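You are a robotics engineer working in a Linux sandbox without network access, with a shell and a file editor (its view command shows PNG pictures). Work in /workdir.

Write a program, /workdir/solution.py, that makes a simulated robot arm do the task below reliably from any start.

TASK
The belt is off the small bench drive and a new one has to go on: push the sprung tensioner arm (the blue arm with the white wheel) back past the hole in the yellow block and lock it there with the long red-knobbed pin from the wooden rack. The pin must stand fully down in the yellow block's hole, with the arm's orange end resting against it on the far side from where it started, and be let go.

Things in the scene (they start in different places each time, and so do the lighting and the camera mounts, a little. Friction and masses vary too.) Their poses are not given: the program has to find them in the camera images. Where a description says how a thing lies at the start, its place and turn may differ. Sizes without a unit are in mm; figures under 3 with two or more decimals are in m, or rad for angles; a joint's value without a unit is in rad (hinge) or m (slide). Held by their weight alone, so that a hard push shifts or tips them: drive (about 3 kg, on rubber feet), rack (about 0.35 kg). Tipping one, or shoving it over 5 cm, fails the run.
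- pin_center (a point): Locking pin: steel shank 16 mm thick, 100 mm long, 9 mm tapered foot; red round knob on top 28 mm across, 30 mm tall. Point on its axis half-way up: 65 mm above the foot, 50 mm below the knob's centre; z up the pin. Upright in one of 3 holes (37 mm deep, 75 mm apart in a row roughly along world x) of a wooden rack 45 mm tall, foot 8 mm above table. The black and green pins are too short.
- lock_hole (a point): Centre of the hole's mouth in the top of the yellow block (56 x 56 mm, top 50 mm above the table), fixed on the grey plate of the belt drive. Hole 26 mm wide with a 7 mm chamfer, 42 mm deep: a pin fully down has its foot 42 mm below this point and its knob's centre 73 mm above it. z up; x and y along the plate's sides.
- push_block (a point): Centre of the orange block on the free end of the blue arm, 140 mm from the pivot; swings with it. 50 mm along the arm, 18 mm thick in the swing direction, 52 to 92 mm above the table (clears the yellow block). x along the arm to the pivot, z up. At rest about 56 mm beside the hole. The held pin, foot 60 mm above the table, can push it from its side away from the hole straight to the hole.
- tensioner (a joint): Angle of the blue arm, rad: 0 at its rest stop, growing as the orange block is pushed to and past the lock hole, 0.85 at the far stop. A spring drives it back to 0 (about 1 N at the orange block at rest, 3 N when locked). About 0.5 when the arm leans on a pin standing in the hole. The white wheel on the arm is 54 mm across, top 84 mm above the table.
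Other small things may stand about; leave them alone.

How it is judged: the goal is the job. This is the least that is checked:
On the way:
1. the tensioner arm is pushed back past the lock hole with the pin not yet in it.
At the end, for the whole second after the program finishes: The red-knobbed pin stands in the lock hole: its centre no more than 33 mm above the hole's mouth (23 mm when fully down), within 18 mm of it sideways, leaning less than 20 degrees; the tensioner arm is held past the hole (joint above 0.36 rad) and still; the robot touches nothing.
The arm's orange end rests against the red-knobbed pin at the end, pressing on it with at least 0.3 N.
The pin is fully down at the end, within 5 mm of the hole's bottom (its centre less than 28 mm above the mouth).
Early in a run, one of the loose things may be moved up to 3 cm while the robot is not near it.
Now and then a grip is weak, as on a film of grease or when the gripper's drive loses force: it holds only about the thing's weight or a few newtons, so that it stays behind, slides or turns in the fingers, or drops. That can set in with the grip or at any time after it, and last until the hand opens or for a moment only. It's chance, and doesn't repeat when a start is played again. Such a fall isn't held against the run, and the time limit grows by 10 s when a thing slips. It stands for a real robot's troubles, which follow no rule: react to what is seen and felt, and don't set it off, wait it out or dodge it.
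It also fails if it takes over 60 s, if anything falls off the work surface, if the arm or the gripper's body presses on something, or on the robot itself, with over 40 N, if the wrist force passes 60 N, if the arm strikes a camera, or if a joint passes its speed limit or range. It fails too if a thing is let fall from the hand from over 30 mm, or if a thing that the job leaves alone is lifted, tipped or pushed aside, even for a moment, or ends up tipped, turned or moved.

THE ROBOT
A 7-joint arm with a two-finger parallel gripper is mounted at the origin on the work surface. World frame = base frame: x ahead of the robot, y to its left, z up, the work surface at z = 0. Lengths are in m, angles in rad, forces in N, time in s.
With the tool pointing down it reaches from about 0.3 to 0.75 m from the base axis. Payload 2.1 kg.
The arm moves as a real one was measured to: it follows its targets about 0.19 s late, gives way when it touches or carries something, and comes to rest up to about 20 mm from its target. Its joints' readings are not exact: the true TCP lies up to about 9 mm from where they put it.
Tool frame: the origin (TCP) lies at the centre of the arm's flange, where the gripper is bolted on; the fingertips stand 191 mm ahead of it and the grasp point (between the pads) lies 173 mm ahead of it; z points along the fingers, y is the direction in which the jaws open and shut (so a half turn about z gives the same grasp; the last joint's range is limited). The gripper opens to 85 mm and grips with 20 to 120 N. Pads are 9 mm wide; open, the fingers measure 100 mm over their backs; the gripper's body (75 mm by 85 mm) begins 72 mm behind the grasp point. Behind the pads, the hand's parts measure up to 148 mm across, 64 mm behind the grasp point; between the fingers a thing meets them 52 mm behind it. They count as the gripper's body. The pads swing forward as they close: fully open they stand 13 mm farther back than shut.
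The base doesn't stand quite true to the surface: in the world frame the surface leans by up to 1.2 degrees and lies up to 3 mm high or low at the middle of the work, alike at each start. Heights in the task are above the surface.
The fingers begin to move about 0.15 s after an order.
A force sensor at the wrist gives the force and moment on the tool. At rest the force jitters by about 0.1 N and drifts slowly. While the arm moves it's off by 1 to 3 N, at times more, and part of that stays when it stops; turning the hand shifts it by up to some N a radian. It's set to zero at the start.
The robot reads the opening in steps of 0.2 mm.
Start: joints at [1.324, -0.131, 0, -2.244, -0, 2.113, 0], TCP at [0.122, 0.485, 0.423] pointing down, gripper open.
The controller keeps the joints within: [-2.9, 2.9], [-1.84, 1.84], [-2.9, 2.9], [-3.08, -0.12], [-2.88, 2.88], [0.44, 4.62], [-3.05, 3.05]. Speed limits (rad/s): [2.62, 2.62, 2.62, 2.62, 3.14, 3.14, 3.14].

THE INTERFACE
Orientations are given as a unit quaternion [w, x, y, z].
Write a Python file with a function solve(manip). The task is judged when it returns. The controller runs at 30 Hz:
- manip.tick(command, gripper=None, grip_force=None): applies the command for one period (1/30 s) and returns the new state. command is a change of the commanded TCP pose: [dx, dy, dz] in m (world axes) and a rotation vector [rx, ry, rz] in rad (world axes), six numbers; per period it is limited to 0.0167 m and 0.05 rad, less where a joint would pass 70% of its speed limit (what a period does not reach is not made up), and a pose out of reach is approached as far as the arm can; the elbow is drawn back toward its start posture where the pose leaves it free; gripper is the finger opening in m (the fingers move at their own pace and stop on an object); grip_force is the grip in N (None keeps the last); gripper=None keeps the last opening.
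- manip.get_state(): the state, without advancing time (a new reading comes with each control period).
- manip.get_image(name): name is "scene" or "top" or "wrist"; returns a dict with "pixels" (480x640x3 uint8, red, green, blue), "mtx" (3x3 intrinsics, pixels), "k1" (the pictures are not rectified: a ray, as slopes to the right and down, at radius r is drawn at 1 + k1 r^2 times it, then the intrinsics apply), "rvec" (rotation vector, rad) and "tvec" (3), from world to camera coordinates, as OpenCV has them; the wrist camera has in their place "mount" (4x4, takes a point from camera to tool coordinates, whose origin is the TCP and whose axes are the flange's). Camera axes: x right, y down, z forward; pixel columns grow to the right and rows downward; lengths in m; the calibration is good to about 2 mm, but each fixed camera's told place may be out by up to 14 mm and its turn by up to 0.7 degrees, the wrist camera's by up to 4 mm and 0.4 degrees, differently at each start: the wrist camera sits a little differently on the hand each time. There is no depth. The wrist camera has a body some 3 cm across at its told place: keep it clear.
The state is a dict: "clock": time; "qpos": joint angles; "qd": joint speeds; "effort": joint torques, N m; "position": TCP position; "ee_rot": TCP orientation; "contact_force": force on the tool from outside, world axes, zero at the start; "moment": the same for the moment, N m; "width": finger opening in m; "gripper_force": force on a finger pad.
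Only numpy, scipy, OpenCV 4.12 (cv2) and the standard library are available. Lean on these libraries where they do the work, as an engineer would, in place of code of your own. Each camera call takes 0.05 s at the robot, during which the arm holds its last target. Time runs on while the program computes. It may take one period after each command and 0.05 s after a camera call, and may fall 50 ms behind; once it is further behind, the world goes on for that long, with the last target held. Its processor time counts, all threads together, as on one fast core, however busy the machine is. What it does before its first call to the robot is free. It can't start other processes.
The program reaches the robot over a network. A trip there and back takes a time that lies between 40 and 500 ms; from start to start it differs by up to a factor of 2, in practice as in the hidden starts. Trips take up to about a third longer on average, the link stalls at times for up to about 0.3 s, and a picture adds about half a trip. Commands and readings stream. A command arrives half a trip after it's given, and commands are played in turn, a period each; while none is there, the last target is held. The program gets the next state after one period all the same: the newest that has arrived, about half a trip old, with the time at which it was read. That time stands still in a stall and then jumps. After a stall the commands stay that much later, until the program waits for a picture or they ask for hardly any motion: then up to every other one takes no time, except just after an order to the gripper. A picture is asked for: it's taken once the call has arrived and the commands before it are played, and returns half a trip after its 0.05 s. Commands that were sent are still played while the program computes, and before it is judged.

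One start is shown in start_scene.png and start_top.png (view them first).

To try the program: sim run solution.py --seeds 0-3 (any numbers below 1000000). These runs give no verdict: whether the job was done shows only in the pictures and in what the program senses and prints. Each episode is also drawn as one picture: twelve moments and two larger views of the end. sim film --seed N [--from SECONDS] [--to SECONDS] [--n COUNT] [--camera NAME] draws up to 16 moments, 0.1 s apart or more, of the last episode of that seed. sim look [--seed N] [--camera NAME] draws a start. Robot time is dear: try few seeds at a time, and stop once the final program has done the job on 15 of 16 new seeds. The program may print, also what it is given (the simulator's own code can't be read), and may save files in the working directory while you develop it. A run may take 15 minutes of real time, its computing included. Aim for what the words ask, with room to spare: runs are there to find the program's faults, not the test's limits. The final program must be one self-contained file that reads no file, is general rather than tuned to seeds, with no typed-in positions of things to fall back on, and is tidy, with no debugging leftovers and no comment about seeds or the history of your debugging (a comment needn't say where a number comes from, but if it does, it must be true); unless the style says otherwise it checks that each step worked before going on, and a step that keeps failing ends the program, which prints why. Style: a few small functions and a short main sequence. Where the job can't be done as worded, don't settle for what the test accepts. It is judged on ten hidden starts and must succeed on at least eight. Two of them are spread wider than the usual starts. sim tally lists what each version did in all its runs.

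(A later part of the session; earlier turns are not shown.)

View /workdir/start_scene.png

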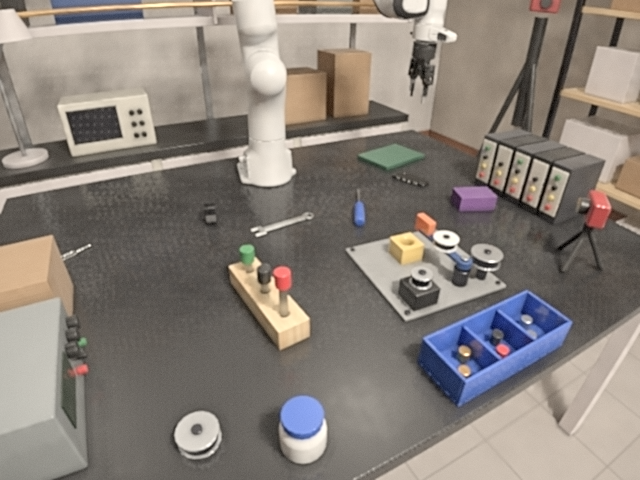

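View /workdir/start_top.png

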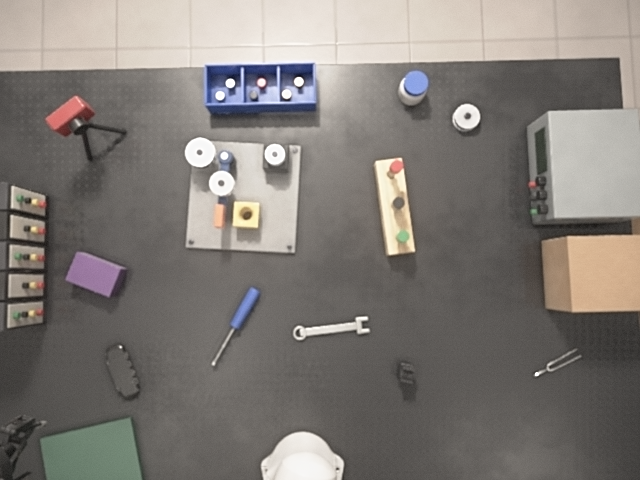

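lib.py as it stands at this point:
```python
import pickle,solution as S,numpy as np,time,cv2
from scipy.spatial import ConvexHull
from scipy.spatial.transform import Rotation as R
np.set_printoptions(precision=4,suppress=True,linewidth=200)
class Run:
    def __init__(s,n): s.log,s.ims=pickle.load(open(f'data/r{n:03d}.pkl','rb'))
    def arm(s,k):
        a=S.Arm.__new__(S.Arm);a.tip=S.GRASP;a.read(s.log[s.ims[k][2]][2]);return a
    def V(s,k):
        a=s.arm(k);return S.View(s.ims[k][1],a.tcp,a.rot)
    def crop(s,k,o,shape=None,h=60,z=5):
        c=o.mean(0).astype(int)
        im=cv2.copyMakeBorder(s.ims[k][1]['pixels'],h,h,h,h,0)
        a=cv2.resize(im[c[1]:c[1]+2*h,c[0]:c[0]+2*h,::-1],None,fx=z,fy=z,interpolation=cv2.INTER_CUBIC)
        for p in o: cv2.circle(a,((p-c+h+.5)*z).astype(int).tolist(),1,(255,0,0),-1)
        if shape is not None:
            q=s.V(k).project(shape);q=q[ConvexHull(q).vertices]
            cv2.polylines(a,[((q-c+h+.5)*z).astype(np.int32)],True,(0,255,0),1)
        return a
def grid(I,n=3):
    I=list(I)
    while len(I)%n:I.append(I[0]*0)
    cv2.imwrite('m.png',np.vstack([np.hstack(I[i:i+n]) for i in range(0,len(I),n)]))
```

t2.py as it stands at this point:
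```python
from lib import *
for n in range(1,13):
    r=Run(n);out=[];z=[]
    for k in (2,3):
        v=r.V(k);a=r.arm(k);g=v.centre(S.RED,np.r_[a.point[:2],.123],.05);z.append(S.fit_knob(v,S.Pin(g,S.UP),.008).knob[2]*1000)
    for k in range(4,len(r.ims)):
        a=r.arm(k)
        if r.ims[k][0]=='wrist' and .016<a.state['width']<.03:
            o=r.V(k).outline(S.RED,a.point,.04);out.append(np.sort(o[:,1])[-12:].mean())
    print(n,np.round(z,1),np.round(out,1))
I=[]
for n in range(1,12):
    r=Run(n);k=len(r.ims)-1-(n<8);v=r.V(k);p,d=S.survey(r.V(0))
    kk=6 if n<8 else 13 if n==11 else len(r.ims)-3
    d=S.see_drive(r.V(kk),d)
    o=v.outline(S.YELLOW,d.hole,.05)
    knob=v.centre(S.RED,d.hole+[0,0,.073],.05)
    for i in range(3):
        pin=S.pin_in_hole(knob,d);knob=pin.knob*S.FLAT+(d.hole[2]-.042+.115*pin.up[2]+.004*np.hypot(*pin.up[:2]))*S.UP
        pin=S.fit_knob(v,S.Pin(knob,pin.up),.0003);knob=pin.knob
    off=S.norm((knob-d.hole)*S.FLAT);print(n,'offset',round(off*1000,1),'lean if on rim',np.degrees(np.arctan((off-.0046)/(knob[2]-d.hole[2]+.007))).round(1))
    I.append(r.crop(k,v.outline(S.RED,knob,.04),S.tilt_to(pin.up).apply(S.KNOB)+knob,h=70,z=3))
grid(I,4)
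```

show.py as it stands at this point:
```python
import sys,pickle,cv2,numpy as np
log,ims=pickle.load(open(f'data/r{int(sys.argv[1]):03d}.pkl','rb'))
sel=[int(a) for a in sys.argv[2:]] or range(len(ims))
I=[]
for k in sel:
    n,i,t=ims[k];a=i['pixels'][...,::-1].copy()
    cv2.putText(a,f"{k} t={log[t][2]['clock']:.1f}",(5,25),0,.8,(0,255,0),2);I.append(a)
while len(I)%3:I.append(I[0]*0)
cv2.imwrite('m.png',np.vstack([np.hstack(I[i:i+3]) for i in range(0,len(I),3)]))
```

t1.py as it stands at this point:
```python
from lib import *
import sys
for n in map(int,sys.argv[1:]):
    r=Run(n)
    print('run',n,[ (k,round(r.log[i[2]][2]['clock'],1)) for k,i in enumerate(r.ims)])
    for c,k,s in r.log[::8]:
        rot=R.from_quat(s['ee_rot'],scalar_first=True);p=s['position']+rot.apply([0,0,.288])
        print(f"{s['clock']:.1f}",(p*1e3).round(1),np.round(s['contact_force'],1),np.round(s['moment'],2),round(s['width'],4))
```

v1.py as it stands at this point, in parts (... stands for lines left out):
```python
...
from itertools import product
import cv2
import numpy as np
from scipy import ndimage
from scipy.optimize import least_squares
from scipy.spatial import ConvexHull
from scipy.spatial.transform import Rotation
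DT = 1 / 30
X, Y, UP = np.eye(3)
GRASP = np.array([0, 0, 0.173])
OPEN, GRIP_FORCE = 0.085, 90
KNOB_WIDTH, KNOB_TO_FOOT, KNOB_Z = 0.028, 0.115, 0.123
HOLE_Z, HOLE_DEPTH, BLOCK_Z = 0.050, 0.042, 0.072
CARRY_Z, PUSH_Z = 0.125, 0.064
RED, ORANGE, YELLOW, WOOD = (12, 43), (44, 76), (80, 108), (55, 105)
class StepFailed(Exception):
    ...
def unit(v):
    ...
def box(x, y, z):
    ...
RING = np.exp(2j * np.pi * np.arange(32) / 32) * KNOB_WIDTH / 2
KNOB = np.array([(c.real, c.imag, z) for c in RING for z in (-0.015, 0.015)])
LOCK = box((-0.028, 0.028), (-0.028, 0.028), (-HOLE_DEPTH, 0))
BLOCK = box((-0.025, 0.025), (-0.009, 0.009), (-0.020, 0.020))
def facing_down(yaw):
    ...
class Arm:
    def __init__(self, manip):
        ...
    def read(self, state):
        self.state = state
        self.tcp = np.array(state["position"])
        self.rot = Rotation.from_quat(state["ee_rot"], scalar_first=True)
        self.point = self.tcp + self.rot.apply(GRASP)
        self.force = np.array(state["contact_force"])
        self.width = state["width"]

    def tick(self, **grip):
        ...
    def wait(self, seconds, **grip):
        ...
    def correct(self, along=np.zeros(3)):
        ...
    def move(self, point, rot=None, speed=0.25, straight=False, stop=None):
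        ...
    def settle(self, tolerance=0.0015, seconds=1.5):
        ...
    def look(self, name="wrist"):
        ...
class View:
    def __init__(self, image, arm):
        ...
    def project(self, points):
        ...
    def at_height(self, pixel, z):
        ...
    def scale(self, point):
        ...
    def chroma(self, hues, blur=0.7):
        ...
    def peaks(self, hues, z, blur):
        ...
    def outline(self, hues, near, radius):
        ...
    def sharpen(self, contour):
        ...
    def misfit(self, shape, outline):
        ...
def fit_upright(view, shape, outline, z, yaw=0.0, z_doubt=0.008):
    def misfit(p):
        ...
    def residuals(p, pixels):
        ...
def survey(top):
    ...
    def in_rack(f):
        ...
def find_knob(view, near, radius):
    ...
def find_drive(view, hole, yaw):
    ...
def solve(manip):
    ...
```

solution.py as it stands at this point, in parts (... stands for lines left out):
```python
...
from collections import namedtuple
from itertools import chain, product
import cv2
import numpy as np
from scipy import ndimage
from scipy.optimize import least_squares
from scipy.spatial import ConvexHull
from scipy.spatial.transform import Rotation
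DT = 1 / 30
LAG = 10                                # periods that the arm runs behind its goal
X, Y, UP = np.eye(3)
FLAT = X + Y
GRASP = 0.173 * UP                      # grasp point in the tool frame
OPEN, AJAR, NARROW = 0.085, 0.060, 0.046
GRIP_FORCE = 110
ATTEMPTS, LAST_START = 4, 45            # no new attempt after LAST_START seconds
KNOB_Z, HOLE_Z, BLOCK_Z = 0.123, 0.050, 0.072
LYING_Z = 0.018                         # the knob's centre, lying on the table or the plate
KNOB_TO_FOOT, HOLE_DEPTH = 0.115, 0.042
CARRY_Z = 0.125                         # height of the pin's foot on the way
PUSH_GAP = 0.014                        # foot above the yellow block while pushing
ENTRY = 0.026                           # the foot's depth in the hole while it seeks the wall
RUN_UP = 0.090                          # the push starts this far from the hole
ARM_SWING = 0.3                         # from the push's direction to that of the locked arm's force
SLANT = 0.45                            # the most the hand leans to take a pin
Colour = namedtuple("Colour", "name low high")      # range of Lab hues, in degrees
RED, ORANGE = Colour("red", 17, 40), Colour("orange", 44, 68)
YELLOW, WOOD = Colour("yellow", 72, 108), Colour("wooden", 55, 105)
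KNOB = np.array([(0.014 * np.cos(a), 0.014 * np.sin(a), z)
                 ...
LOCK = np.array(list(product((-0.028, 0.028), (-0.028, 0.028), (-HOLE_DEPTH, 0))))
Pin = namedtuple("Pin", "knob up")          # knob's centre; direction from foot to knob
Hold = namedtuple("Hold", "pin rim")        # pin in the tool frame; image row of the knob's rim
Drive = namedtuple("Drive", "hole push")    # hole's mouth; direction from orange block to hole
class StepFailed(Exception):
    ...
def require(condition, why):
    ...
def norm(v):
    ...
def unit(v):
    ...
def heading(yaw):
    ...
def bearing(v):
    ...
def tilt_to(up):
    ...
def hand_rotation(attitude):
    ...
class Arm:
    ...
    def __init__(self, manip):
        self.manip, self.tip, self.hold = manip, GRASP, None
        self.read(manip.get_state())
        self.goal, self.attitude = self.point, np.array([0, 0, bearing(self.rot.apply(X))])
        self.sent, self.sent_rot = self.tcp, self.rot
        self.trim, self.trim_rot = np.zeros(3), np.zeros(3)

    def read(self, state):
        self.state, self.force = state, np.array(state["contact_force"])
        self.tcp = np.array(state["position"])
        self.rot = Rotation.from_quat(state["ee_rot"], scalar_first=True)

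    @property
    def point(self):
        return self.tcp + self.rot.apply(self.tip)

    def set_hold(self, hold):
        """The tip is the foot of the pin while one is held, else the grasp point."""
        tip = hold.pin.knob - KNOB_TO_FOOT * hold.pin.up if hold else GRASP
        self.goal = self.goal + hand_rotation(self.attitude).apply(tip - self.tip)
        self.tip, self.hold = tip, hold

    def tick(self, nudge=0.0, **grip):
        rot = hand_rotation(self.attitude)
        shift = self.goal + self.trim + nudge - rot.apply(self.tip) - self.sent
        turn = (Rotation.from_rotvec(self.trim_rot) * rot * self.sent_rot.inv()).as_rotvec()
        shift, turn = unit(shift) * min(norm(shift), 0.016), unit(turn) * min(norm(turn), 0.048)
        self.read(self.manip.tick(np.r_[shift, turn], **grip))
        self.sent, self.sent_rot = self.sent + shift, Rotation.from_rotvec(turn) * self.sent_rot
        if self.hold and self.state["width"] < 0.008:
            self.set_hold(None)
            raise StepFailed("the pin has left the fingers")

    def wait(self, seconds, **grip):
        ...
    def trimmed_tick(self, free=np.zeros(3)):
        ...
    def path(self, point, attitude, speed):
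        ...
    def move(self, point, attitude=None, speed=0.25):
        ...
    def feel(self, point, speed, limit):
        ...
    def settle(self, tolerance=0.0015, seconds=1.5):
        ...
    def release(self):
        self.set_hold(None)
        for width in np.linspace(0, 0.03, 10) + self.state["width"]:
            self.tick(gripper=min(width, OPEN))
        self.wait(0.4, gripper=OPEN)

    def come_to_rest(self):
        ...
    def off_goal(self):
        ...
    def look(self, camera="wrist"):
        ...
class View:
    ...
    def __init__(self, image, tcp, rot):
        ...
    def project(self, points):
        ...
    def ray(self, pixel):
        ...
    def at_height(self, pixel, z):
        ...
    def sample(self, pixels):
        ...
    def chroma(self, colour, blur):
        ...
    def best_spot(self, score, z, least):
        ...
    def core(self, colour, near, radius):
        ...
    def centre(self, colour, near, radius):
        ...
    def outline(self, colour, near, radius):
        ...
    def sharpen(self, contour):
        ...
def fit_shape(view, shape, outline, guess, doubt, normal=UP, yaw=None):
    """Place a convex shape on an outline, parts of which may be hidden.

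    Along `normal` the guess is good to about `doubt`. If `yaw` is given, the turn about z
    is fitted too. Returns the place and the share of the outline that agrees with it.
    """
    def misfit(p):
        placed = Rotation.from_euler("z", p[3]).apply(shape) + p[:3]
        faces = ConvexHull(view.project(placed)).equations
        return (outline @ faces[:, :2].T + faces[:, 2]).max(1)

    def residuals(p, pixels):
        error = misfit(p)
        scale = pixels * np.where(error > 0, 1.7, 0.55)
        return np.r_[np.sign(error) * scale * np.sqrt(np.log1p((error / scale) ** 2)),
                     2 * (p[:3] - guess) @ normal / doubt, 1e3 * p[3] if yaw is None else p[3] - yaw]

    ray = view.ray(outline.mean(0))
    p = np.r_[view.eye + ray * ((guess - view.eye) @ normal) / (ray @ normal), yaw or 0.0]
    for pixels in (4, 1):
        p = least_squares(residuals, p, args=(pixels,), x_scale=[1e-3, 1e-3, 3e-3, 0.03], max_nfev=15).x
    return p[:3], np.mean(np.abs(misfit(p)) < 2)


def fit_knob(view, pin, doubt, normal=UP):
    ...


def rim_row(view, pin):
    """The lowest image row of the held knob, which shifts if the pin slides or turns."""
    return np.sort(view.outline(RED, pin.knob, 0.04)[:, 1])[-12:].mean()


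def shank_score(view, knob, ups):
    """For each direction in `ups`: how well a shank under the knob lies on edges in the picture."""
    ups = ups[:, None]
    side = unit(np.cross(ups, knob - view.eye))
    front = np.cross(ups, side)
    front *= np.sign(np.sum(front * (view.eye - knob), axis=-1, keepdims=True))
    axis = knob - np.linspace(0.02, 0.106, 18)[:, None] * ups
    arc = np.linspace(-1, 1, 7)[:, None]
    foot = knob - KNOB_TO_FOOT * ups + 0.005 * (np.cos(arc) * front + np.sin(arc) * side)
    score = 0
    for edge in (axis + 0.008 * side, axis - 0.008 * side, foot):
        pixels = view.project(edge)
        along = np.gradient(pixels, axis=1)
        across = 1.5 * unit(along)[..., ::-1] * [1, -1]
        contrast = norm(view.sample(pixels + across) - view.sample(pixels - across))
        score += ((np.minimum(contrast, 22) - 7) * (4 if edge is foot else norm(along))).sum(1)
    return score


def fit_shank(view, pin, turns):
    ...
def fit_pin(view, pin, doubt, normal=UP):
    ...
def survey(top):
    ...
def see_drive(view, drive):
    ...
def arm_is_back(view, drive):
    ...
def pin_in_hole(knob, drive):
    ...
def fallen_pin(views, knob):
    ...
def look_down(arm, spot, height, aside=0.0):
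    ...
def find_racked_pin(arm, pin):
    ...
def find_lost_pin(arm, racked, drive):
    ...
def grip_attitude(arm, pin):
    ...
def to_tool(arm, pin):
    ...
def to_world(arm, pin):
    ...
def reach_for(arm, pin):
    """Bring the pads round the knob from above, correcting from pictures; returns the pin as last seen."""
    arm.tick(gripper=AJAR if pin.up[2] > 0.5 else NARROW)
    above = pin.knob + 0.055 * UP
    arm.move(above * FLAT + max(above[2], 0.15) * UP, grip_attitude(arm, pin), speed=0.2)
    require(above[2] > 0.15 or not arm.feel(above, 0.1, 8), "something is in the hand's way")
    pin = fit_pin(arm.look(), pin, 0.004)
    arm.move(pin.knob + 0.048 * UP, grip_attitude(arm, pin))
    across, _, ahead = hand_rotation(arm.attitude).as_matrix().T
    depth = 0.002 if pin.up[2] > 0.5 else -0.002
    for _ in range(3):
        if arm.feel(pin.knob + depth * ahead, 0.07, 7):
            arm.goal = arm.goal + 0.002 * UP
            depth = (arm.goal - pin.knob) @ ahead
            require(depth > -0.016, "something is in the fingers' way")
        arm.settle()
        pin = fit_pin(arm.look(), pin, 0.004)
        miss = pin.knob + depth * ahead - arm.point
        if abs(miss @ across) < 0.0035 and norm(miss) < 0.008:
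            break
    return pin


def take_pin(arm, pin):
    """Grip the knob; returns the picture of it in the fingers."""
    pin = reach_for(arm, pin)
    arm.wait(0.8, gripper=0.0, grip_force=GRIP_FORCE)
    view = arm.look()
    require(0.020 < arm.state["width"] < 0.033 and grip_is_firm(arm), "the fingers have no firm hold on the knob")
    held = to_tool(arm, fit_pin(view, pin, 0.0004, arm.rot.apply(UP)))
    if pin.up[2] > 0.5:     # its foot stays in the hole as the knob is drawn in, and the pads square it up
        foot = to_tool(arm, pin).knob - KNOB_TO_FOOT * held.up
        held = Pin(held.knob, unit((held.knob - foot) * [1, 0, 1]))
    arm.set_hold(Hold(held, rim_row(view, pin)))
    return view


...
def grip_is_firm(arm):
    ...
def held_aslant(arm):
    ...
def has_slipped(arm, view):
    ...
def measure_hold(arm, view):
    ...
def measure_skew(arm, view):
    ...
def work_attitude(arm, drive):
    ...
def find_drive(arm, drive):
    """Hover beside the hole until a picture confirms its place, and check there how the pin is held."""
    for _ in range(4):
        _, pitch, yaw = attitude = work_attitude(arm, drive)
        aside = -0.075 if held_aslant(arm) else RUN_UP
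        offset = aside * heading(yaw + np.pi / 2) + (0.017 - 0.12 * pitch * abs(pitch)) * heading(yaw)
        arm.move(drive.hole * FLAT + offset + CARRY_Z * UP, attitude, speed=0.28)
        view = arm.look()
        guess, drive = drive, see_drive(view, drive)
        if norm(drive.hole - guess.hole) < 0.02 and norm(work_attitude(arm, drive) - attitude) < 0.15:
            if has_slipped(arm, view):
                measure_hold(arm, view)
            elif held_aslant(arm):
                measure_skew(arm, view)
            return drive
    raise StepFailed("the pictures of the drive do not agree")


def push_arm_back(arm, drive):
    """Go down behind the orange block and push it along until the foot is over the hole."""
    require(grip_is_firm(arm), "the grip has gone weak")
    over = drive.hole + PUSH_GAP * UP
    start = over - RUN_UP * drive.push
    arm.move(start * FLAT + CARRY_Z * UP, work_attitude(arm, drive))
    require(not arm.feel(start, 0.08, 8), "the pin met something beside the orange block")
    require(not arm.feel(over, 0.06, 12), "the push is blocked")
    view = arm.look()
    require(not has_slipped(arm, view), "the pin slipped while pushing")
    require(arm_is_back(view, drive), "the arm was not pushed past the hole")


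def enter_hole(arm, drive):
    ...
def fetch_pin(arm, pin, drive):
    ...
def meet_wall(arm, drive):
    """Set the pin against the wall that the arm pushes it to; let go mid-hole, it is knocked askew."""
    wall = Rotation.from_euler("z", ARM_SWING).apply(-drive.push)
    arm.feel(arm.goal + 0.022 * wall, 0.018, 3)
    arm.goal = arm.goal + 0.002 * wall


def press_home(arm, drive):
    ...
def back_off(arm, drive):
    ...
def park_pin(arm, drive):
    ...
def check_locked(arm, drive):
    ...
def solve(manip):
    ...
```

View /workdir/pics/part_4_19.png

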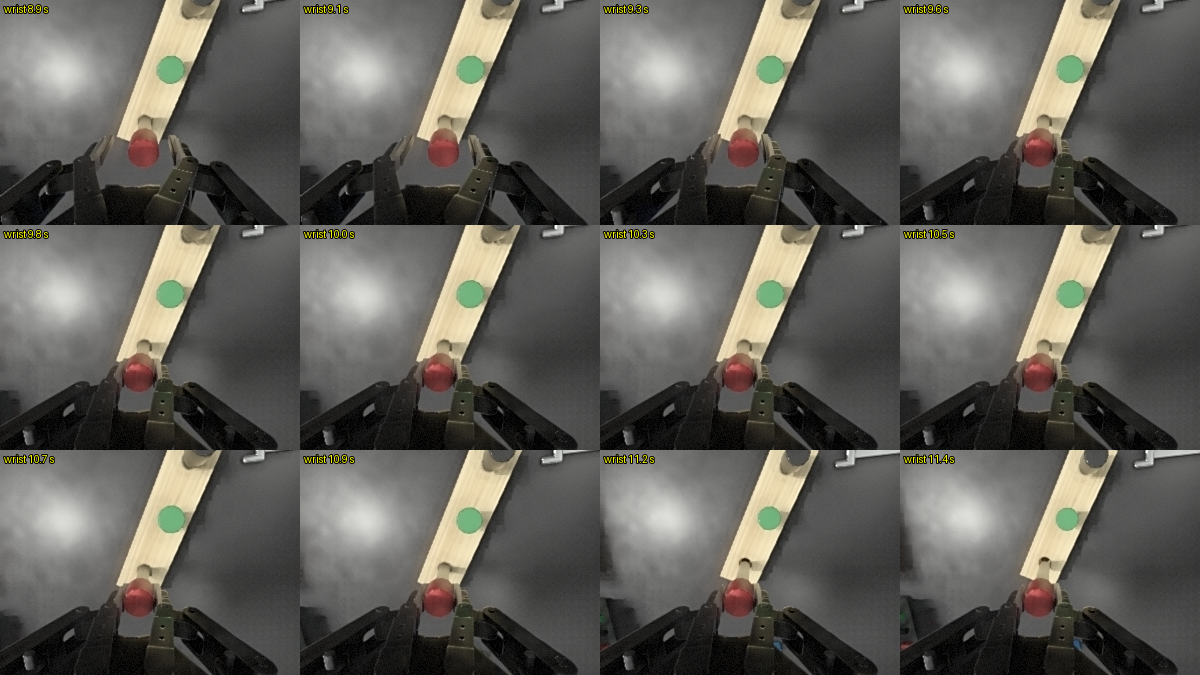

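```bash
cd /workdir && cat > t2.py <<'E'
from lib import *
import glob
from scipy import ndimage
def midline(view, arm):
    light = cv2.GaussianBlur(view.lab[...,0],(0,0),1.0)
    y,z = np.meshgrid(np.arange(0.022,0.055,0.0005), np.arange(0.125,0.18,0.001))
    offs=np.arange(-0.007,0.0071,0.00025)
    def edges(yy):
        pts=np.stack([0*yy+0.008,yy,z],-1)
        px=view.project(arm.tcp+pts@arm.rot.as_matrix().T)
        L=view.sample(px)[...,0]
        g=ndimage.gaussian_filter(np.log(L+15),1,(0,1))
        return np.clip(g,-.04,.04)
    sc=np.array([np.sum(edges(o+y)*edges(o-y)) for o in offs])
    return offs[sc.argmax()], sc.max(), np.sort(sc[np.abs(offs-offs[sc.argmax()])>.0015])[-1]
for n in range(3,30):
    try:r=Run(n)
    except Exception: continue
    ks=[k for k,i in enumerate(r.ims) if i[0]=='wrist' and i[2]<len(r.log)]
    g=[k for k in ks if r.log[r.ims[k][2]][2]['width']<.035]
    if not g: continue
    g=g[0]; a=r.arm(g); v=r.V(g)
    try: p=S.fit_knob(v,S.Pin(a.point,S.UP),0.001)
    except Exception as e: print(n,e);continue
    t=S.to_tool(a,p).knob
    a2=r.arm(g-1);p2=S.fit_knob(r.V(g-1),S.Pin(a.point,S.UP),0.001)
    out=[]
    for k in [k for k in ks if k<g]:
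        t0=time.time();m=midline(r.V(k),r.arm(k));out.append(f"w{r.log[r.ims[k][2]][2]['width']*1e3:.0f}: {m[0]*1e3:.1f} ({m[1]:.2f}/{m[2]:.2f})")
    print(n,'held',(t*1e3).round(1),'before',(S.to_tool(a2,p2).knob*1e3).round(1),out,round(time.time()-t0,2))
print(r.ims[1][1]['mount'],r.ims[1][1]['mtx'])
E
python3 t2.py; python3 show.py 28 3 4 5
```

View /workdir/m.png

```text
3 held [  0.7   1.  169.6] before [  0.4  -1.8 167.9] ['w85: 1.8 (0.63/0.28)', 'w85: 1.8 (0.57/0.34)', 'w85: 1.8 (0.69/0.39)'] 0.07
4 held [ -6.2   0.9 172.5] before [ -5.5  -3.5 172.5] ['w85: 1.5 (0.34/0.22)', 'w85: 1.0 (0.38/0.22)', 'w85: 1.5 (0.38/0.26)'] 0.08
5 held [  0.2   0.3 171.9] before [  0.6  -0.8 171.5] ['w85: 0.8 (0.49/0.25)', 'w85: 0.8 (0.42/0.36)', 'w85: 0.8 (0.56/0.46)'] 0.08
6 held [ -0.8  -0.1 173. ] before [ -0.7  -2.1 172.7] ['w85: 1.0 (0.42/0.26)', 'w85: 1.0 (0.46/0.21)', 'w85: 1.0 (0.48/0.27)'] 0.08
7 held [  2.1  -0.4 171.7] before [ -0.1  -0.4 170.6] ['w85: 0.0 (0.69/0.31)', 'w85: 0.0 (0.67/0.36)', 'w85: 0.0 (0.64/0.33)'] 0.09
8 held [  1.5   1.9 173.5] before [  1.1  -1.6 172.7] ['w85: 3.0 (0.43/0.30)', 'w60: 3.8 (1.05/0.49)', 'w60: 3.8 (0.79/0.53)'] 0.09
9 held [  0.   -0.9 171. ] before [  0.4  -0.6 170.7] ['w85: 0.0 (0.56/0.17)', 'w60: 0.0 (0.73/0.59)', 'w60: 0.0 (0.84/0.42)', 'w60: 0.0 (0.83/0.42)'] 0.08
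10 held [  3.4   3.1 171.6] before [  3.3  -1.1 170.7] ['w85: 6.8 (0.42/0.31)', 'w60: 5.0 (0.33/0.16)', 'w60: 4.8 (0.42/0.21)'] 0.07
11 held [  0.9  -0.2 171.6] before [  1.3  -0.2 171.6] ['w85: 3.0 (0.50/0.37)', 'w60: 2.3 (0.34/0.31)', 'w60: 1.3 (0.25/0.23)'] 0.08
12 held [  5.1   1.7 170.3] before [  3.9  -0.9 168.4] ['w85: 1.8 (0.48/0.28)', 'w60: 2.5 (0.65/0.38)', 'w60: 2.8 (0.64/0.32)'] 0.08
13 held [  1.7  -1.1 170.5] before [  2.2  -1.1 170.3] ['w85: -1.0 (0.40/0.17)', 'w60: 0.3 (0.60/0.39)', 'w60: -0.5 (0.54/0.35)'] 0.08
14 held [  3.8   1.8 170.7] before [  2.7  -1.8 168.8] ['w85: 1.8 (0.49/0.28)', 'w60: 2.5 (0.62/0.43)', 'w60: 2.8 (0.58/0.37)'] 0.07
15 held [  0.5   3.6 171.5] before [  1.    1.3 171.9] ['w85: 1.8 (0.37/0.37)', 'w60: 4.0 (0.76/0.41)', 'w60: 4.8 (0.72/0.23)', 'w60: 4.0 (0.65/0.41)'] 0.06
16 held [ -0.2   4.5 170.6] before [  0.5  -3.7 171.1] ['w85: -3.0 (0.49/0.35)', 'w60: 6.3 (0.70/0.30)', 'w60: 6.5 (0.73/0.32)'] 0.07
17 held [  0.5   3.7 171.5] before [  1.1   0.5 171.9] ['w85: 1.8 (0.38/0.34)', 'w60: 4.0 (0.78/0.40)', 'w60: 4.8 (0.70/0.24)', 'w60: 4.0 (0.68/0.43)'] 0.06
18 held [  2.1  -0.4 170.4] before [  2.5  -1.3 170.7] ['w85: 7.0 (0.28/0.27)', 'w60: 0.8 (1.34/0.62)', 'w60: 0.8 (1.14/0.45)'] 0.08
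19 held [  1.1   1.6 171.7] before [  1.4  -0.8 171. ] ['w85: 2.8 (0.43/0.18)', 'w60: 3.3 (0.52/0.30)', 'w60: 2.3 (0.65/0.47)'] 0.08
20 held [  0.4   1.9 171.3] before [  1.3  -1.4 171.3] ['w85: 2.0 (0.55/0.36)', 'w60: 3.0 (0.46/0.35)', 'w60: 3.0 (0.70/0.39)'] 0.08
21 held [  0.7   3.7 171.4] before [  1.7  -0.3 171.7] ['w85: 1.8 (0.38/0.34)', 'w60: 4.0 (0.73/0.41)', 'w60: 4.8 (0.71/0.23)', 'w60: 4.3 (0.67/0.28)'] 0.07
22 held [  0.5   1.8 171.1] before [  1.3  -1.5 171.2] ['w85: 1.5 (0.53/0.34)', 'w60: 2.8 (0.48/0.33)', 'w60: 3.0 (0.75/0.36)'] 0.08
23 held [  1.1   1.7 171.1] before [  1.3  -0.6 170.8] ['w85: 2.8 (0.40/0.18)', 'w60: 3.3 (0.49/0.33)', 'w60: 3.0 (0.63/0.34)'] 0.07
24 held [  2.6   0.6 170.3] before [  2.4  -0.1 169.7] ['w85: 0.8 (0.50/0.27)', 'w60: 1.3 (1.05/0.56)', 'w60: 1.3 (0.88/0.23)'] 0.08
25 held [  3.9   1.4 170.3] before [  3.6  -1.2 169.1] ['w85: 1.3 (0.44/0.37)', 'w60: 3.5 (0.40/0.31)', 'w60: 2.0 (0.28/0.27)'] 0.08
26 held [ -9.1   3.  170.6] before [  3.5  -1.  171.1] ['w85: 4.0 (0.35/0.30)', 'w85: 4.0 (0.35/0.26)', 'w60: 4.8 (0.66/0.54)', 'w60: 4.5 (0.73/0.63)'] 0.08
27 held [  0.5   1.8 171.2] before [  1.3  -1.5 171.2] ['w85: 1.8 (0.54/0.35)', 'w60: 3.0 (0.46/0.35)', 'w60: 3.0 (0.71/0.40)'] 0.08
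28 held [  3.7   3.2 171.9] before [  3.6  -1.1 171.2] ['w85: 4.0 (0.37/0.31)', 'w85: 4.0 (0.39/0.25)', 'w60: 4.8 (0.65/0.49)', 'w60: 4.5 (0.74/0.63)'] 0.1
29 held [  2.1  -0.2 170. ] before [  2.2  -1.2 170.7] ['w85: 7.0 (0.30/0.27)', 'w60: 0.8 (1.32/0.61)', 'w60: 1.0 (1.11/0.45)'] 0.08
[[ 0.0001  0.966   0.2586 -0.072 ]
 [-1.      0.0002 -0.0001 -0.0072]
 [-0.0002 -0.2586  0.966   0.0201]
 [ 0.      0.      0.      1.    ]] [[368.6392   0.     317.8319]
 [  0.     368.6392 234.0877]
 [  0.       0.       1.    ]]
```

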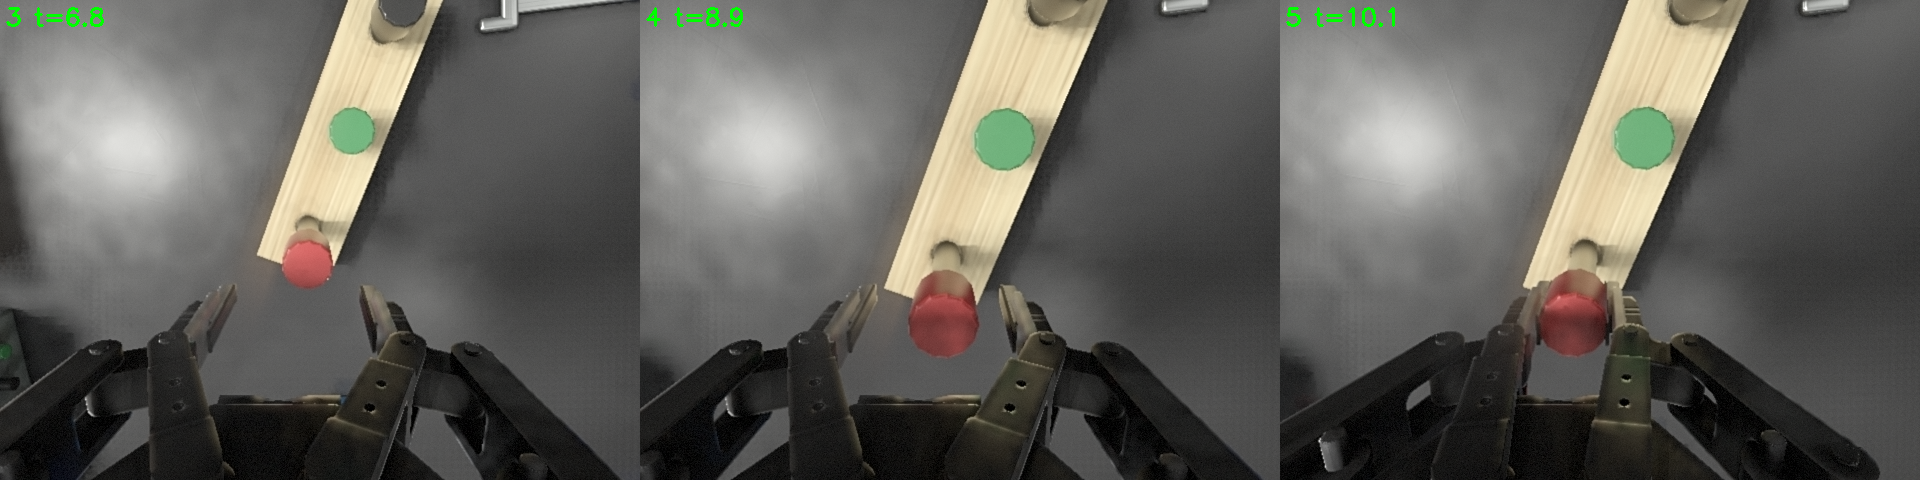

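```bash
cd /workdir && python3 show.py 29 11 12 13 14 15 16; python3 t1.py 27 | awk '$1>33 || NR==1' | awk 'NR%2==1'
```

View /workdir/m.png

```text
run 27 [(0, 0.3), (1, 3.9), (2, 5.1), (3, 7.1), (4, 8.5), (5, 14.3), (6, 16.5), (7, 22.5), (8, 25.9), (9, 27.1), (10, 36.6), (11, 37.5), (12, 42.4), (13, 53.3), (14, 54.3)]
33.5 [564.6  81.3  25.5] [-1.2  0.7 -1.7] [ 0.1  -0.07 -0.06] 0.0236
34.1 [527.8 144.9  20.7] [-0.8 -0.6 -1.9] [ 0.15 -0.08 -0.02] 0.0236
34.6 [519.5 156.8  24.4] [-0.   1.4 -1.6] [ 0.08 -0.06  0.01] 0.0236
35.1 [527.8 167.9  63.3] [-0.1 -0.4 -2.9] [-0.66  0.26  0.01] 0.0236
35.7 [531.9 154.3  92.9] [-0.2  1.6 -3.8] [-1.1   0.58  0.01] 0.0236
36.2 [527.6 143.5 118.7] [ 0.9  2.4 -3.6] [-1.31  0.76  0.04] 0.0236
37.1 [539.7 159.1 166.1] [ 1.9  3.  -2.3] [-1.28  0.69 -0.02] 0.0236
37.7 [542.3 158.8 175.6] [ 1.1  2.6 -3.8] [-1.42  0.81  0.05] 0.0236
38.3 [535.2 222.7 181.6] [ 0.6  2.4 -3.9] [-1.45  0.82 -0.02] 0.0236
38.9 [491.7 355.1 183.6] [ 0.   4.8 -4.9] [-1.27  0.93  0.19] 0.0236
39.4 [476.5 383.9 168.7] [ 1.8  2.6 -2.5] [-1.3   0.95  0.08] 0.0236
39.9 [481.5 363.4 123.8] [ 0.8  2.1 -4.3] [-1.34  0.98  0.07] 0.0236
40.5 [501.4 358.2 128.9] [ 1.8  2.8 -3.1] [-1.27  0.97  0.07] 0.0236
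41.0 [505.3 334.7 126.5] [ 0.8  3.7 -3.4] [-0.79  0.9   0.33] 0.0236
41.5 [497.1 299.6 125.3] [ 0.9  4.9 -3.5] [-0.81  0.97  0.41] 0.0236
42.4 [491.9 280.9 130. ] [ 0.5  4.8 -4. ] [-0.91  1.19  0.54] 0.0236
43.0 [493.5 277.  130.6] [ 0.5  4.4 -2.7] [-0.65  1.02  0.53] 0.0236
43.5 [494.7 276.6 123.4] [-0.1  4.5 -2.9] [-0.69  1.12  0.62] 0.0236
44.0 [500.2 275.1 116.2] [-0.4  4.8 -3.1] [-0.73  1.19  0.68] 0.0236
44.5 [500.5 274.7 115.8] [-0.3  4.9 -2.6] [-0.65  1.1   0.65] 0.0236
45.1 [498.1 274.6 102.4] [-0.2  4.9 -3. ] [-0.66  1.09  0.63] 0.0236
45.6 [499.9 275.2  89.3] [-0.3  5.1 -3.2] [-0.68  1.12  0.67] 0.0236
46.2 [502.3 274.7  87.3] [-1.   4.8 -3.1] [-0.83  1.31  0.74] 0.0236
46.7 [504.  280.1  89.5] [ 0.   4.7 -3.5] [-0.89  1.26  0.66] 0.0236
47.2 [503.3 282.8  89.1] [ 0.5  3.3 -2.9] [-1.02  0.97  0.31] 0.0236
47.8 [501.8 284.   87.7] [ 2.9  0.6 -2.8] [-1.51  0.47 -0.47] 0.0236
48.3 [502.5 285.5  85.4] [ 4.9 -2.3 -0.9] [-1.82 -0.12 -1.35] 0.0236
48.8 [502.7 285.7  80.7] [ 7.8 -6.3  0.7] [-2.14 -1.01 -2.51] 0.0236
49.4 [503.9 287.6  80.4] [ 9.  -7.1 -1.2] [-2.69 -0.86 -2.79] 0.0234
49.9 [473.5 317.4  74.6] [ 1.1  2.3 -1.6] [-0.94  0.72  0.08] 0.084
50.4 [473.9 320.6  93.5] [ 2.2  2.2 -2.3] [-0.98  0.73  0.06] 0.085
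51.0 [473.7 322.  149.4] [ 1.   2.2 -1.4] [-0.92  0.68  0.07] 0.085
51.5 [448.4 309.5 117.7] [ 1.1  1.1 -1.4] [-0.82  0.48  0.02] 0.085
52.0 [432.1 288.2 105.8] [ 0.3  1.  -0.1] [-0.41  0.23  0.02] 0.085
52.6 [425.8 265.8  97.8] [ 0.7  0.2 -0.3] [-0.07 -0.03  0.01] 0.085
53.5 [425.5 264.4  96.4] [ 0.3 -0.5  0.1] [-0.05 -0.02 -0.  ] 0.085
54.3 [422.7 255.4  97.6] [-0.1  0.1  0.1] [-0.01 -0.04  0.  ] 0.085
```

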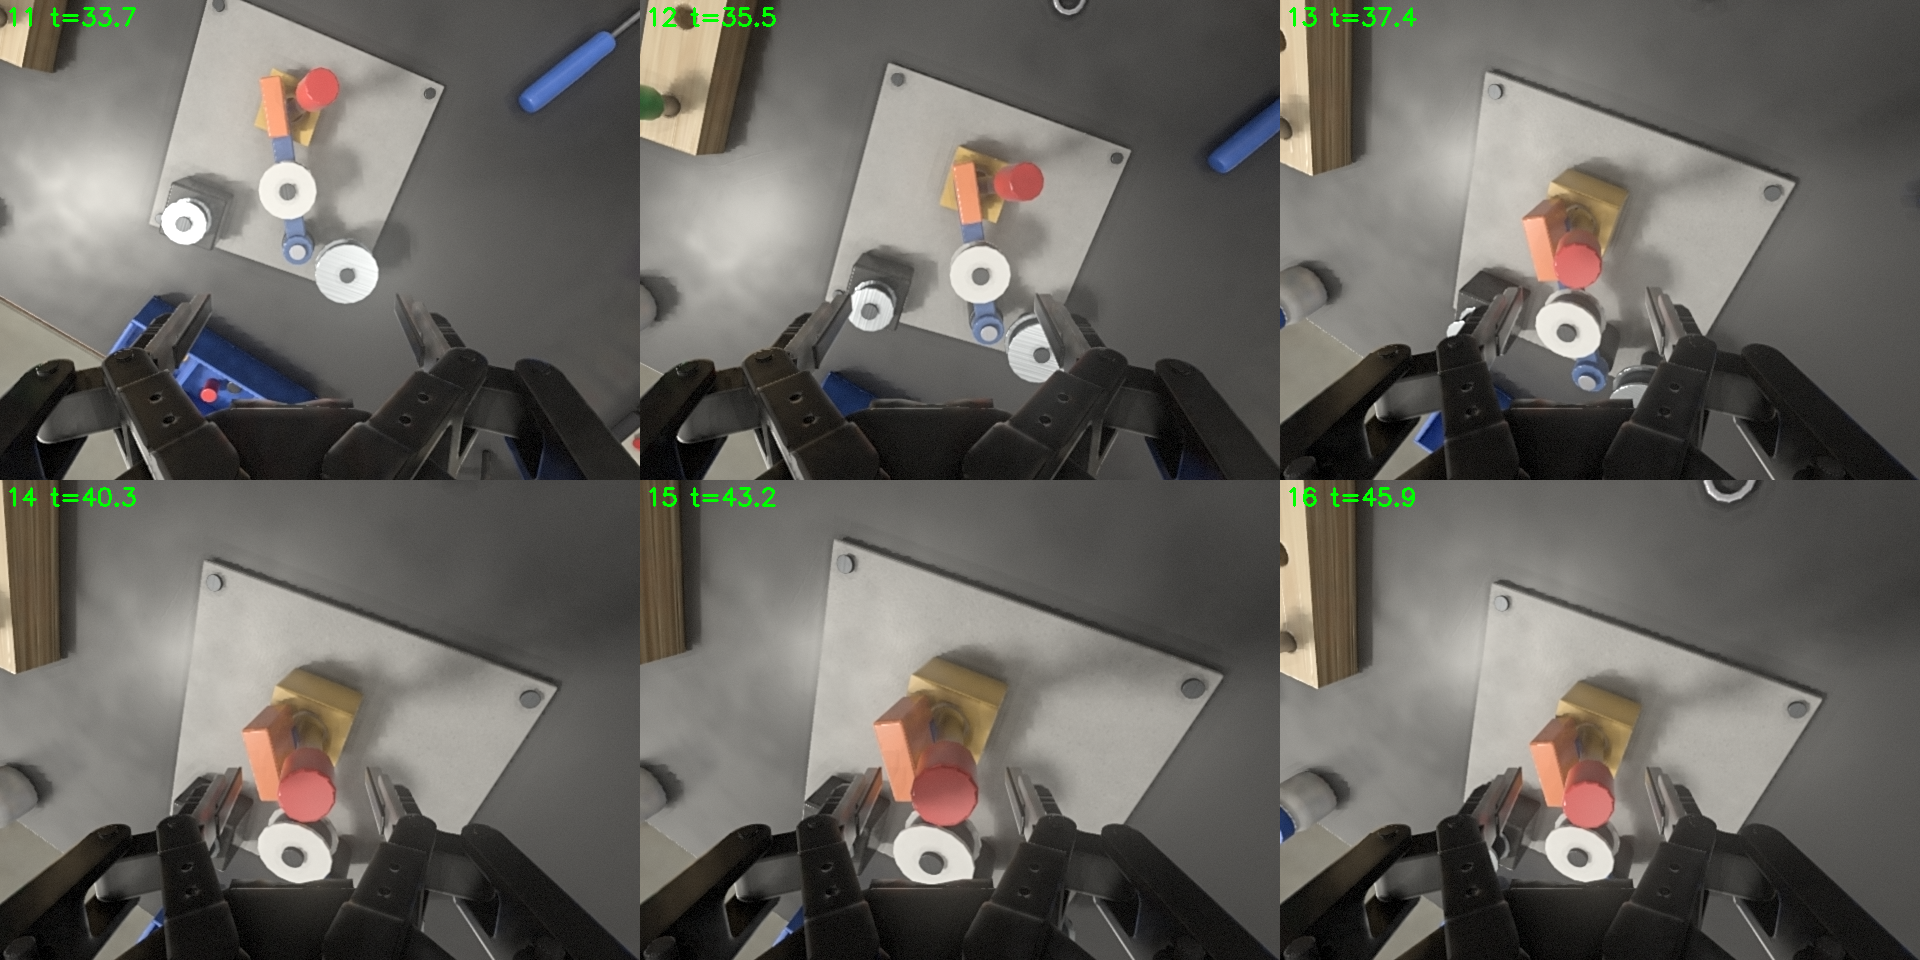

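```bash
cd /workdir && cat > t3.py <<'E'
from lib import *
r=Run(29)
d=S.see_drive(r.V(8),S.Drive(np.array([.555,-.045,.05]),-S.Y));print(d)
k=r.V(12).centre(S.RED,d.hole+.07*S.UP,.06);pin=S.pin_in_hole(k,d);print(pin)
I=[]
for k in (13,14,15,16):
    v=r.V(k);o=v.outline(S.RED,pin.knob,.04)
    for doubt in(.004,.001):
        p,ag=S.fit_shape(v,S.tilt_to(pin.up).apply(S.KNOB),o,pin.knob,doubt);print(k,doubt,p,ag,r.arm(k).point)
    I.append(r.crop(k,o,S.tilt_to(pin.up).apply(S.KNOB)+p,h=80,z=3))
grid(I,4)
v=r.V(14)
for name,(x,y) in dict(top=(305,312),side=(310,280),otop=(258,270),oside=(278,250),oside2=(285,240)).items():
    l=v.lab[y-3:y+4,x-3:x+4].mean((0,1));print(name,l,np.degrees(np.arctan2(l[2],l[1])))
E
python3 t3.py
```

View /workdir/m.png

```text
Drive(hole=array([ 0.5583, -0.0471,  0.0503]), push=array([ 0.4742, -0.8804, -0.    ]))
Pin(knob=array([ 0.5273, -0.0322,  0.1165]), up=array([-0.3069,  0.1482,  0.9401]))
13 0.004 [ 0.5176 -0.0323  0.1417] 0.37850467289719625 [ 0.5116 -0.0175  0.1774]
13 0.001 [ 0.5348 -0.0284  0.1181] 0.5373831775700935 [ 0.5116 -0.0175  0.1774]
14 0.004 [ 0.533  -0.0269  0.1208] 0.885 [ 0.5185 -0.0317  0.1398]
14 0.001 [ 0.5347 -0.0265  0.1188] 0.895 [ 0.5185 -0.0317  0.1398]
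15 0.004 [ 0.5049 -0.0365  0.1521] 0.2871287128712871 [ 0.5327 -0.0282  0.122 ]
15 0.001 [ 0.5329 -0.0272  0.1202] 0.5676567656765676 [ 0.5327 -0.0282  0.122 ]
16 0.004 [ 0.5333 -0.0265  0.1207] 0.8950276243093923 [ 0.5018 -0.0378  0.1532]
16 0.001 [ 0.5354 -0.0261  0.1182] 0.8784530386740331 [ 0.5018 -0.0378  0.1532]
top [153.9592  35.9388  19.102 ] 27.991365
side [96.8775 16.1837 11.1224] 34.49932
otop [190.898   23.1633  28.4082] 50.807106
oside [102.8163  14.8571  19.1224] 52.154663
oside2 [99.9796 13.4898 20.1633] 56.216354
```

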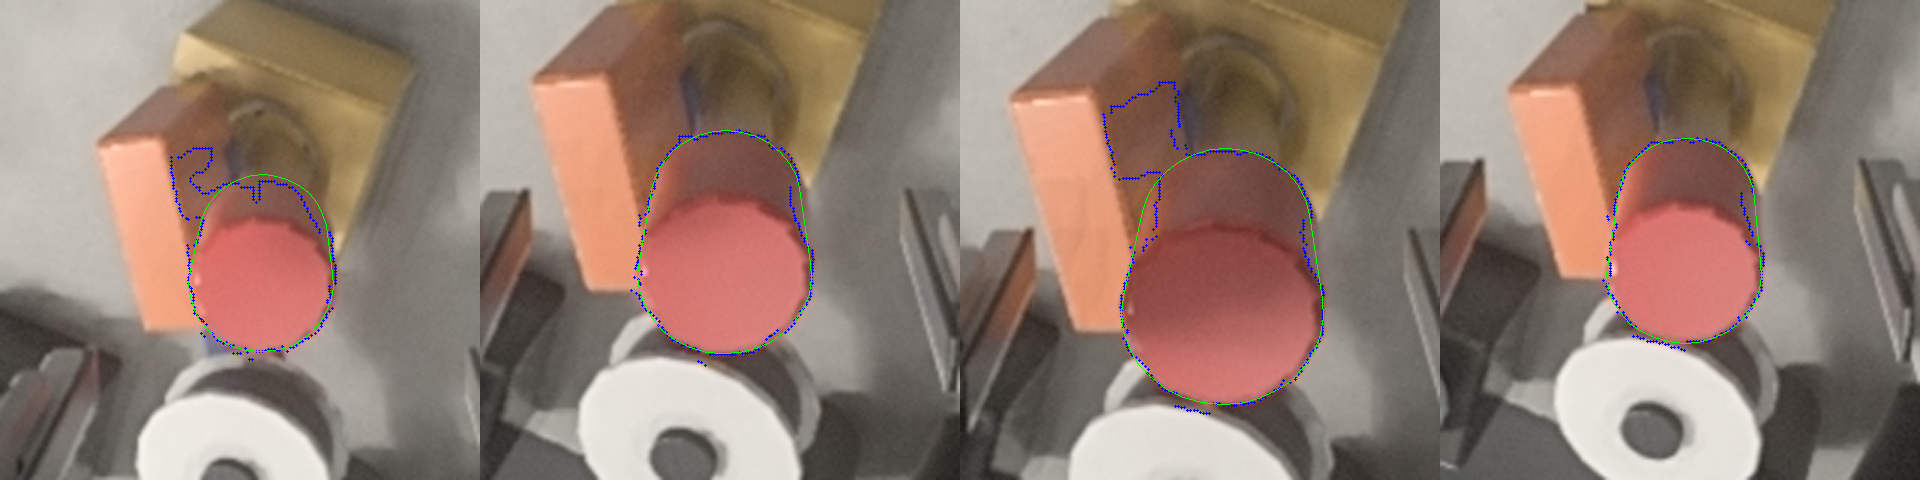

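```bash
cd /workdir && cp solution.py v2.py && python3 - <<'E'
s=open('solution.py').read()
def rep(a,b):
    global s
    assert s.count(a)==1,a
    s=s.replace(a,b)
rep("    def residuals(p, pixels):","    def residuals(p, pixels, leeway):")
rep("@ normal / doubt, 1e3","@ normal / leeway, 1e3")
rep("""    for pixels in (4, 1):
        p = least_squares(residuals, p, args=(pixels,), x_scale""","""    for stage in (4, min(doubt, 0.001)), (1, doubt):
        p = least_squares(residuals, p, args=stage, x_scale""")
rep("""        self.manip, self.tip, self.hold = manip, GRASP, None
""","""        self.manip, self.grasp, self.tip, self.hold = manip, GRASP, GRASP, None
""")
rep("""        self.trim, self.trim_rot = np.zeros(3), np.zeros(3)
""","""        self.trim, self.trim_rot, self.tare = np.zeros((3, 3))
""")
rep("""        self.state, self.force = state, np.array(state["contact_force"])
""","""        self.state = state
        self.force, self.moment = np.array(state["contact_force"]), np.array(state["moment"])
""")
rep("""    def set_hold(self, hold):""","""    @property
    def side_force(self):
        \"\"\"The force across the tool at its tip, from the moment, which is steadier than the force reading.\"\"\"
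        lever = self.point - self.tcp
        return np.cross(self.moment - self.tare, lever) / (lever @ lever)

    def set_hold(self, hold):""")
rep("if hold else GRASP","if hold else self.grasp")
rep("""        self.set_hold(None)
        for width""","""        self.set_hold(None)
        self.tare = np.zeros(3)
        for width""")
rep("""def shank_score(""",'''def jaws_middle(arm, view):
    """The grasp point as this camera sees it: on the plane that mirrors one open finger into the other."""
    step = 0.00025
    reach = round((arm.state["width"] / 2 + 0.032) / step)
    y, z = np.meshgrid(step * np.arange(-reach, reach + 1), np.arange(0.125, 0.18, 0.001))
    fingers = np.stack([np.full_like(y, -0.008), y, z], axis=-1) @ arm.rot.as_matrix().T + arm.tcp
    light = np.log(view.sample(view.project(fingers))[..., 0] + 15)
    edges = np.clip(ndimage.gaussian_filter(light, (1, 3), (0, 1)), -0.02, 0.02)
    edges *= np.abs(y) > arm.state["width"] / 2 - 0.012
    shifts = np.arange(-56, 57)
    mirrored = [-np.sum(edges * np.roll(edges[:, ::-1], shift, axis=1)) for shift in shifts]
    return GRASP + shifts[np.argmax(mirrored)] * step / 2 * Y


def shank_score(''')
rep("""    pin = fit_pin(arm.look(), pin, 0.004)
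    arm.move(pin.knob + 0.048""","""    view = arm.look()
    pin, arm.grasp = fit_pin(view, pin, 0.004), jaws_middle(arm, view)
    arm.set_hold(None)
    arm.move(pin.knob + 0.048""")
rep("abs(miss @ across) < 0.0035","abs(miss @ across) < 0.0025")
rep("""    require(not arm.feel(over, 0.06, 12)""","""    arm.tare = arm.moment
    require(not arm.feel(over, 0.06, 12)""")
rep("""    \"\"\"Set the pin against the wall that the arm pushes it to; let go mid-hole, it is knocked askew.\"\"\"
    wall = Rotation.from_euler("z", ARM_SWING).apply(-drive.push)
    arm.feel(arm.goal + 0.022 * wall, 0.018, 3)
    arm.goal = arm.goal + 0.002 * wall
""","""    \"\"\"Yield to the arm until the hole's wall bears its load: a pin let go mid-hole is knocked askew.\"\"\"
    wall = Rotation.from_euler("z", ARM_SWING).apply(-drive.push)
    for _ in arm.path(arm.goal + 0.045 * wall, arm.attitude, 0.018):
        arm.trimmed_tick(wall)
        if borne := arm.side_force @ wall < -0.3:
            break
    arm.goal = arm.goal * UP + arm.point * FLAT + 0.002 * wall
    require(borne, "the hole's wall is not felt")
""")
open('solution.py','w').write(s)
E
python3 --version; python3 t3.py | head -10
cat > t2.py <<'E'
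from lib import *
import v2
for n in range(8,30):
    r=Run(n)
    ks=[k for k,i in enumerate(r.ims) if i[0]=='wrist' and i[2]<len(r.log)]
    g=[k for k in ks if r.log[r.ims[k][2]][2]['width']<.035]
    g=g[0]; a=r.arm(g); v=r.V(g)
    p=S.fit_knob(v,S.Pin(a.point,S.UP),0.001)
    t=S.to_tool(a,p).knob
    out=[];df=[]
    for k in ks:
        w=r.log[r.ims[k][2]][2]['width']
        if .04<w<.07:
            t0=time.time();m=S.jaws_middle(r.arm(k),r.V(k));out.append(f"w{w*1e3:.0f}:{m[1]*1e3:.1f}");dt=time.time()-t0
            if k<g:
                q=S.Pin(p.knob*S.FLAT+.123*S.UP,S.UP);df.append(round(1e3*S.norm(S.fit_knob(r.V(k),q,.004).knob-v2.fit_knob(r.V(k),q,.004).knob),1))
    print(n,'held',(t[1]*1e3).round(1),out,round(dt,3),df)
E
python3 t2.py
```

```text
Python 3.13.15
Drive(hole=array([ 0.5583, -0.0471,  0.0503]), push=array([ 0.4742, -0.8804, -0.    ]))
Pin(knob=array([ 0.5273, -0.0322,  0.1165]), up=array([-0.3069,  0.1482,  0.9401]))
13 0.004 [ 0.5186 -0.032   0.1402] 0.37850467289719625 [ 0.5116 -0.0175  0.1774]
13 0.001 [ 0.5348 -0.0284  0.1181] 0.5373831775700935 [ 0.5116 -0.0175  0.1774]
14 0.004 [ 0.533  -0.0269  0.1208] 0.885 [ 0.5185 -0.0317  0.1398]
14 0.001 [ 0.5347 -0.0265  0.1188] 0.895 [ 0.5185 -0.0317  0.1398]
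15 0.004 [ 0.505  -0.0365  0.1521] 0.2871287128712871 [ 0.5327 -0.0282  0.122 ]
15 0.001 [ 0.5329 -0.0272  0.1202] 0.5676567656765676 [ 0.5327 -0.0282  0.122 ]
16 0.004 [ 0.5333 -0.0265  0.1207] 0.8950276243093923 [ 0.5018 -0.0378  0.1532]
16 0.001 [ 0.5354 -0.0261  0.1182] 0.8784530386740331 [ 0.5018 -0.0378  0.1532]
8 held 1.9 ['w60:1.1', 'w60:1.0'] 0.02 [np.float64(0.0), np.float64(0.0)]
9 held -0.9 ['w60:3.3', 'w60:-1.6', 'w60:-1.6'] 0.016 [np.float64(0.0), np.float64(0.0), np.float64(0.0)]
10 held 3.1 ['w60:2.5', 'w60:2.3'] 0.013 [np.float64(0.0), np.float64(0.0)]
11 held -0.2 ['w60:3.6', 'w60:-1.2', 'w50:-1.0', 'w60:-1.2', 'w60:-1.1'] 0.014 [np.float64(0.0), np.float64(0.0)]
12 held 1.7 ['w60:0.4', 'w60:0.2', 'w60:0.4', 'w60:0.2', 'w60:0.2', 'w60:0.5', 'w60:0.2', 'w60:0.2', 'w60:0.2', 'w60:0.5', 'w60:0.4', 'w60:0.5'] 0.014 [np.float64(0.0), np.float64(0.0)]
13 held -1.1 ['w60:-2.0', 'w60:-1.9'] 0.015 [np.float64(0.0), np.float64(0.0)]
14 held 1.8 ['w60:0.4', 'w60:0.2', 'w60:0.4', 'w60:0.2'] 0.015 [np.float64(0.0), np.float64(0.0)]
15 held 3.6 ['w60:2.0', 'w60:2.0', 'w60:2.0', 'w60:1.9', 'w60:1.9', 'w60:1.9', 'w60:2.0'] 0.014 [np.float64(0.0), np.float64(0.0), np.float64(0.0)]
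16 held 4.5 ['w60:3.4', 'w60:3.6'] 0.019 [np.float64(0.0), np.float64(0.0)]
17 held 3.7 ['w60:2.0', 'w60:2.0', 'w60:2.0', 'w60:2.0', 'w60:2.0', 'w60:2.0'] 0.016 [np.float64(0.0), np.float64(0.0), np.float64(0.0)]
18 held -0.4 ['w60:-1.0', 'w60:-1.0', 'w60:-1.1', 'w60:-1.1'] 0.014 [np.float64(0.0), np.float64(0.0)]
19 held 1.6 ['w60:0.6', 'w60:0.8', 'w46:2.3', 'w46:1.4'] 0.014 [np.float64(0.0), np.float64(0.0)]
20 held 1.9 ['w60:0.2', 'w60:0.6', 'w46:5.1', 'w46:0.5'] 0.021 [np.float64(0.0), np.float64(0.0)]
21 held 3.7 ['w60:2.0', 'w60:2.0', 'w60:2.0', 'w46:1.9', 'w46:2.3', 'w46:2.1', 'w60:1.9', 'w60:2.0'] 0.013 [np.float64(0.0), np.float64(0.0), np.float64(0.0)]
22 held 1.8 ['w60:0.2', 'w60:0.6', 'w46:0.5', 'w46:0.4'] 0.013 [np.float64(0.0), np.float64(0.0)]
23 held 1.7 ['w60:0.6', 'w60:0.8', 'w46:2.4', 'w46:2.0'] 0.014 [np.float64(0.0), np.float64(0.0)]
24 held 0.6 ['w60:-0.6', 'w60:-0.8', 'w46:-0.4', 'w46:-0.2'] 0.013 [np.float64(0.0), np.float64(0.0)]
25 held 1.4 ['w60:-0.2', 'w60:-0.2'] 0.015 [np.float64(0.0), np.float64(0.0)]
26 held 3.0 ['w60:1.9', 'w60:1.9', 'w46:1.9', 'w46:2.0'] 0.013 [np.float64(0.0), np.float64(0.0)]
27 held 1.8 ['w60:0.2', 'w60:0.6', 'w46:0.5', 'w46:0.4'] 0.012 [np.float64(0.0), np.float64(0.0)]
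28 held 3.2 ['w60:1.9', 'w60:1.9'] 0.014 [np.float64(0.0), np.float64(0.0)]
29 held -0.2 ['w60:-1.0', 'w60:-1.0', 'w60:-0.9', 'w60:-1.1', 'w60:-1.1', 'w60:-1.1'] 0.016 [np.float64(0.0), np.float64(0.0)]
```

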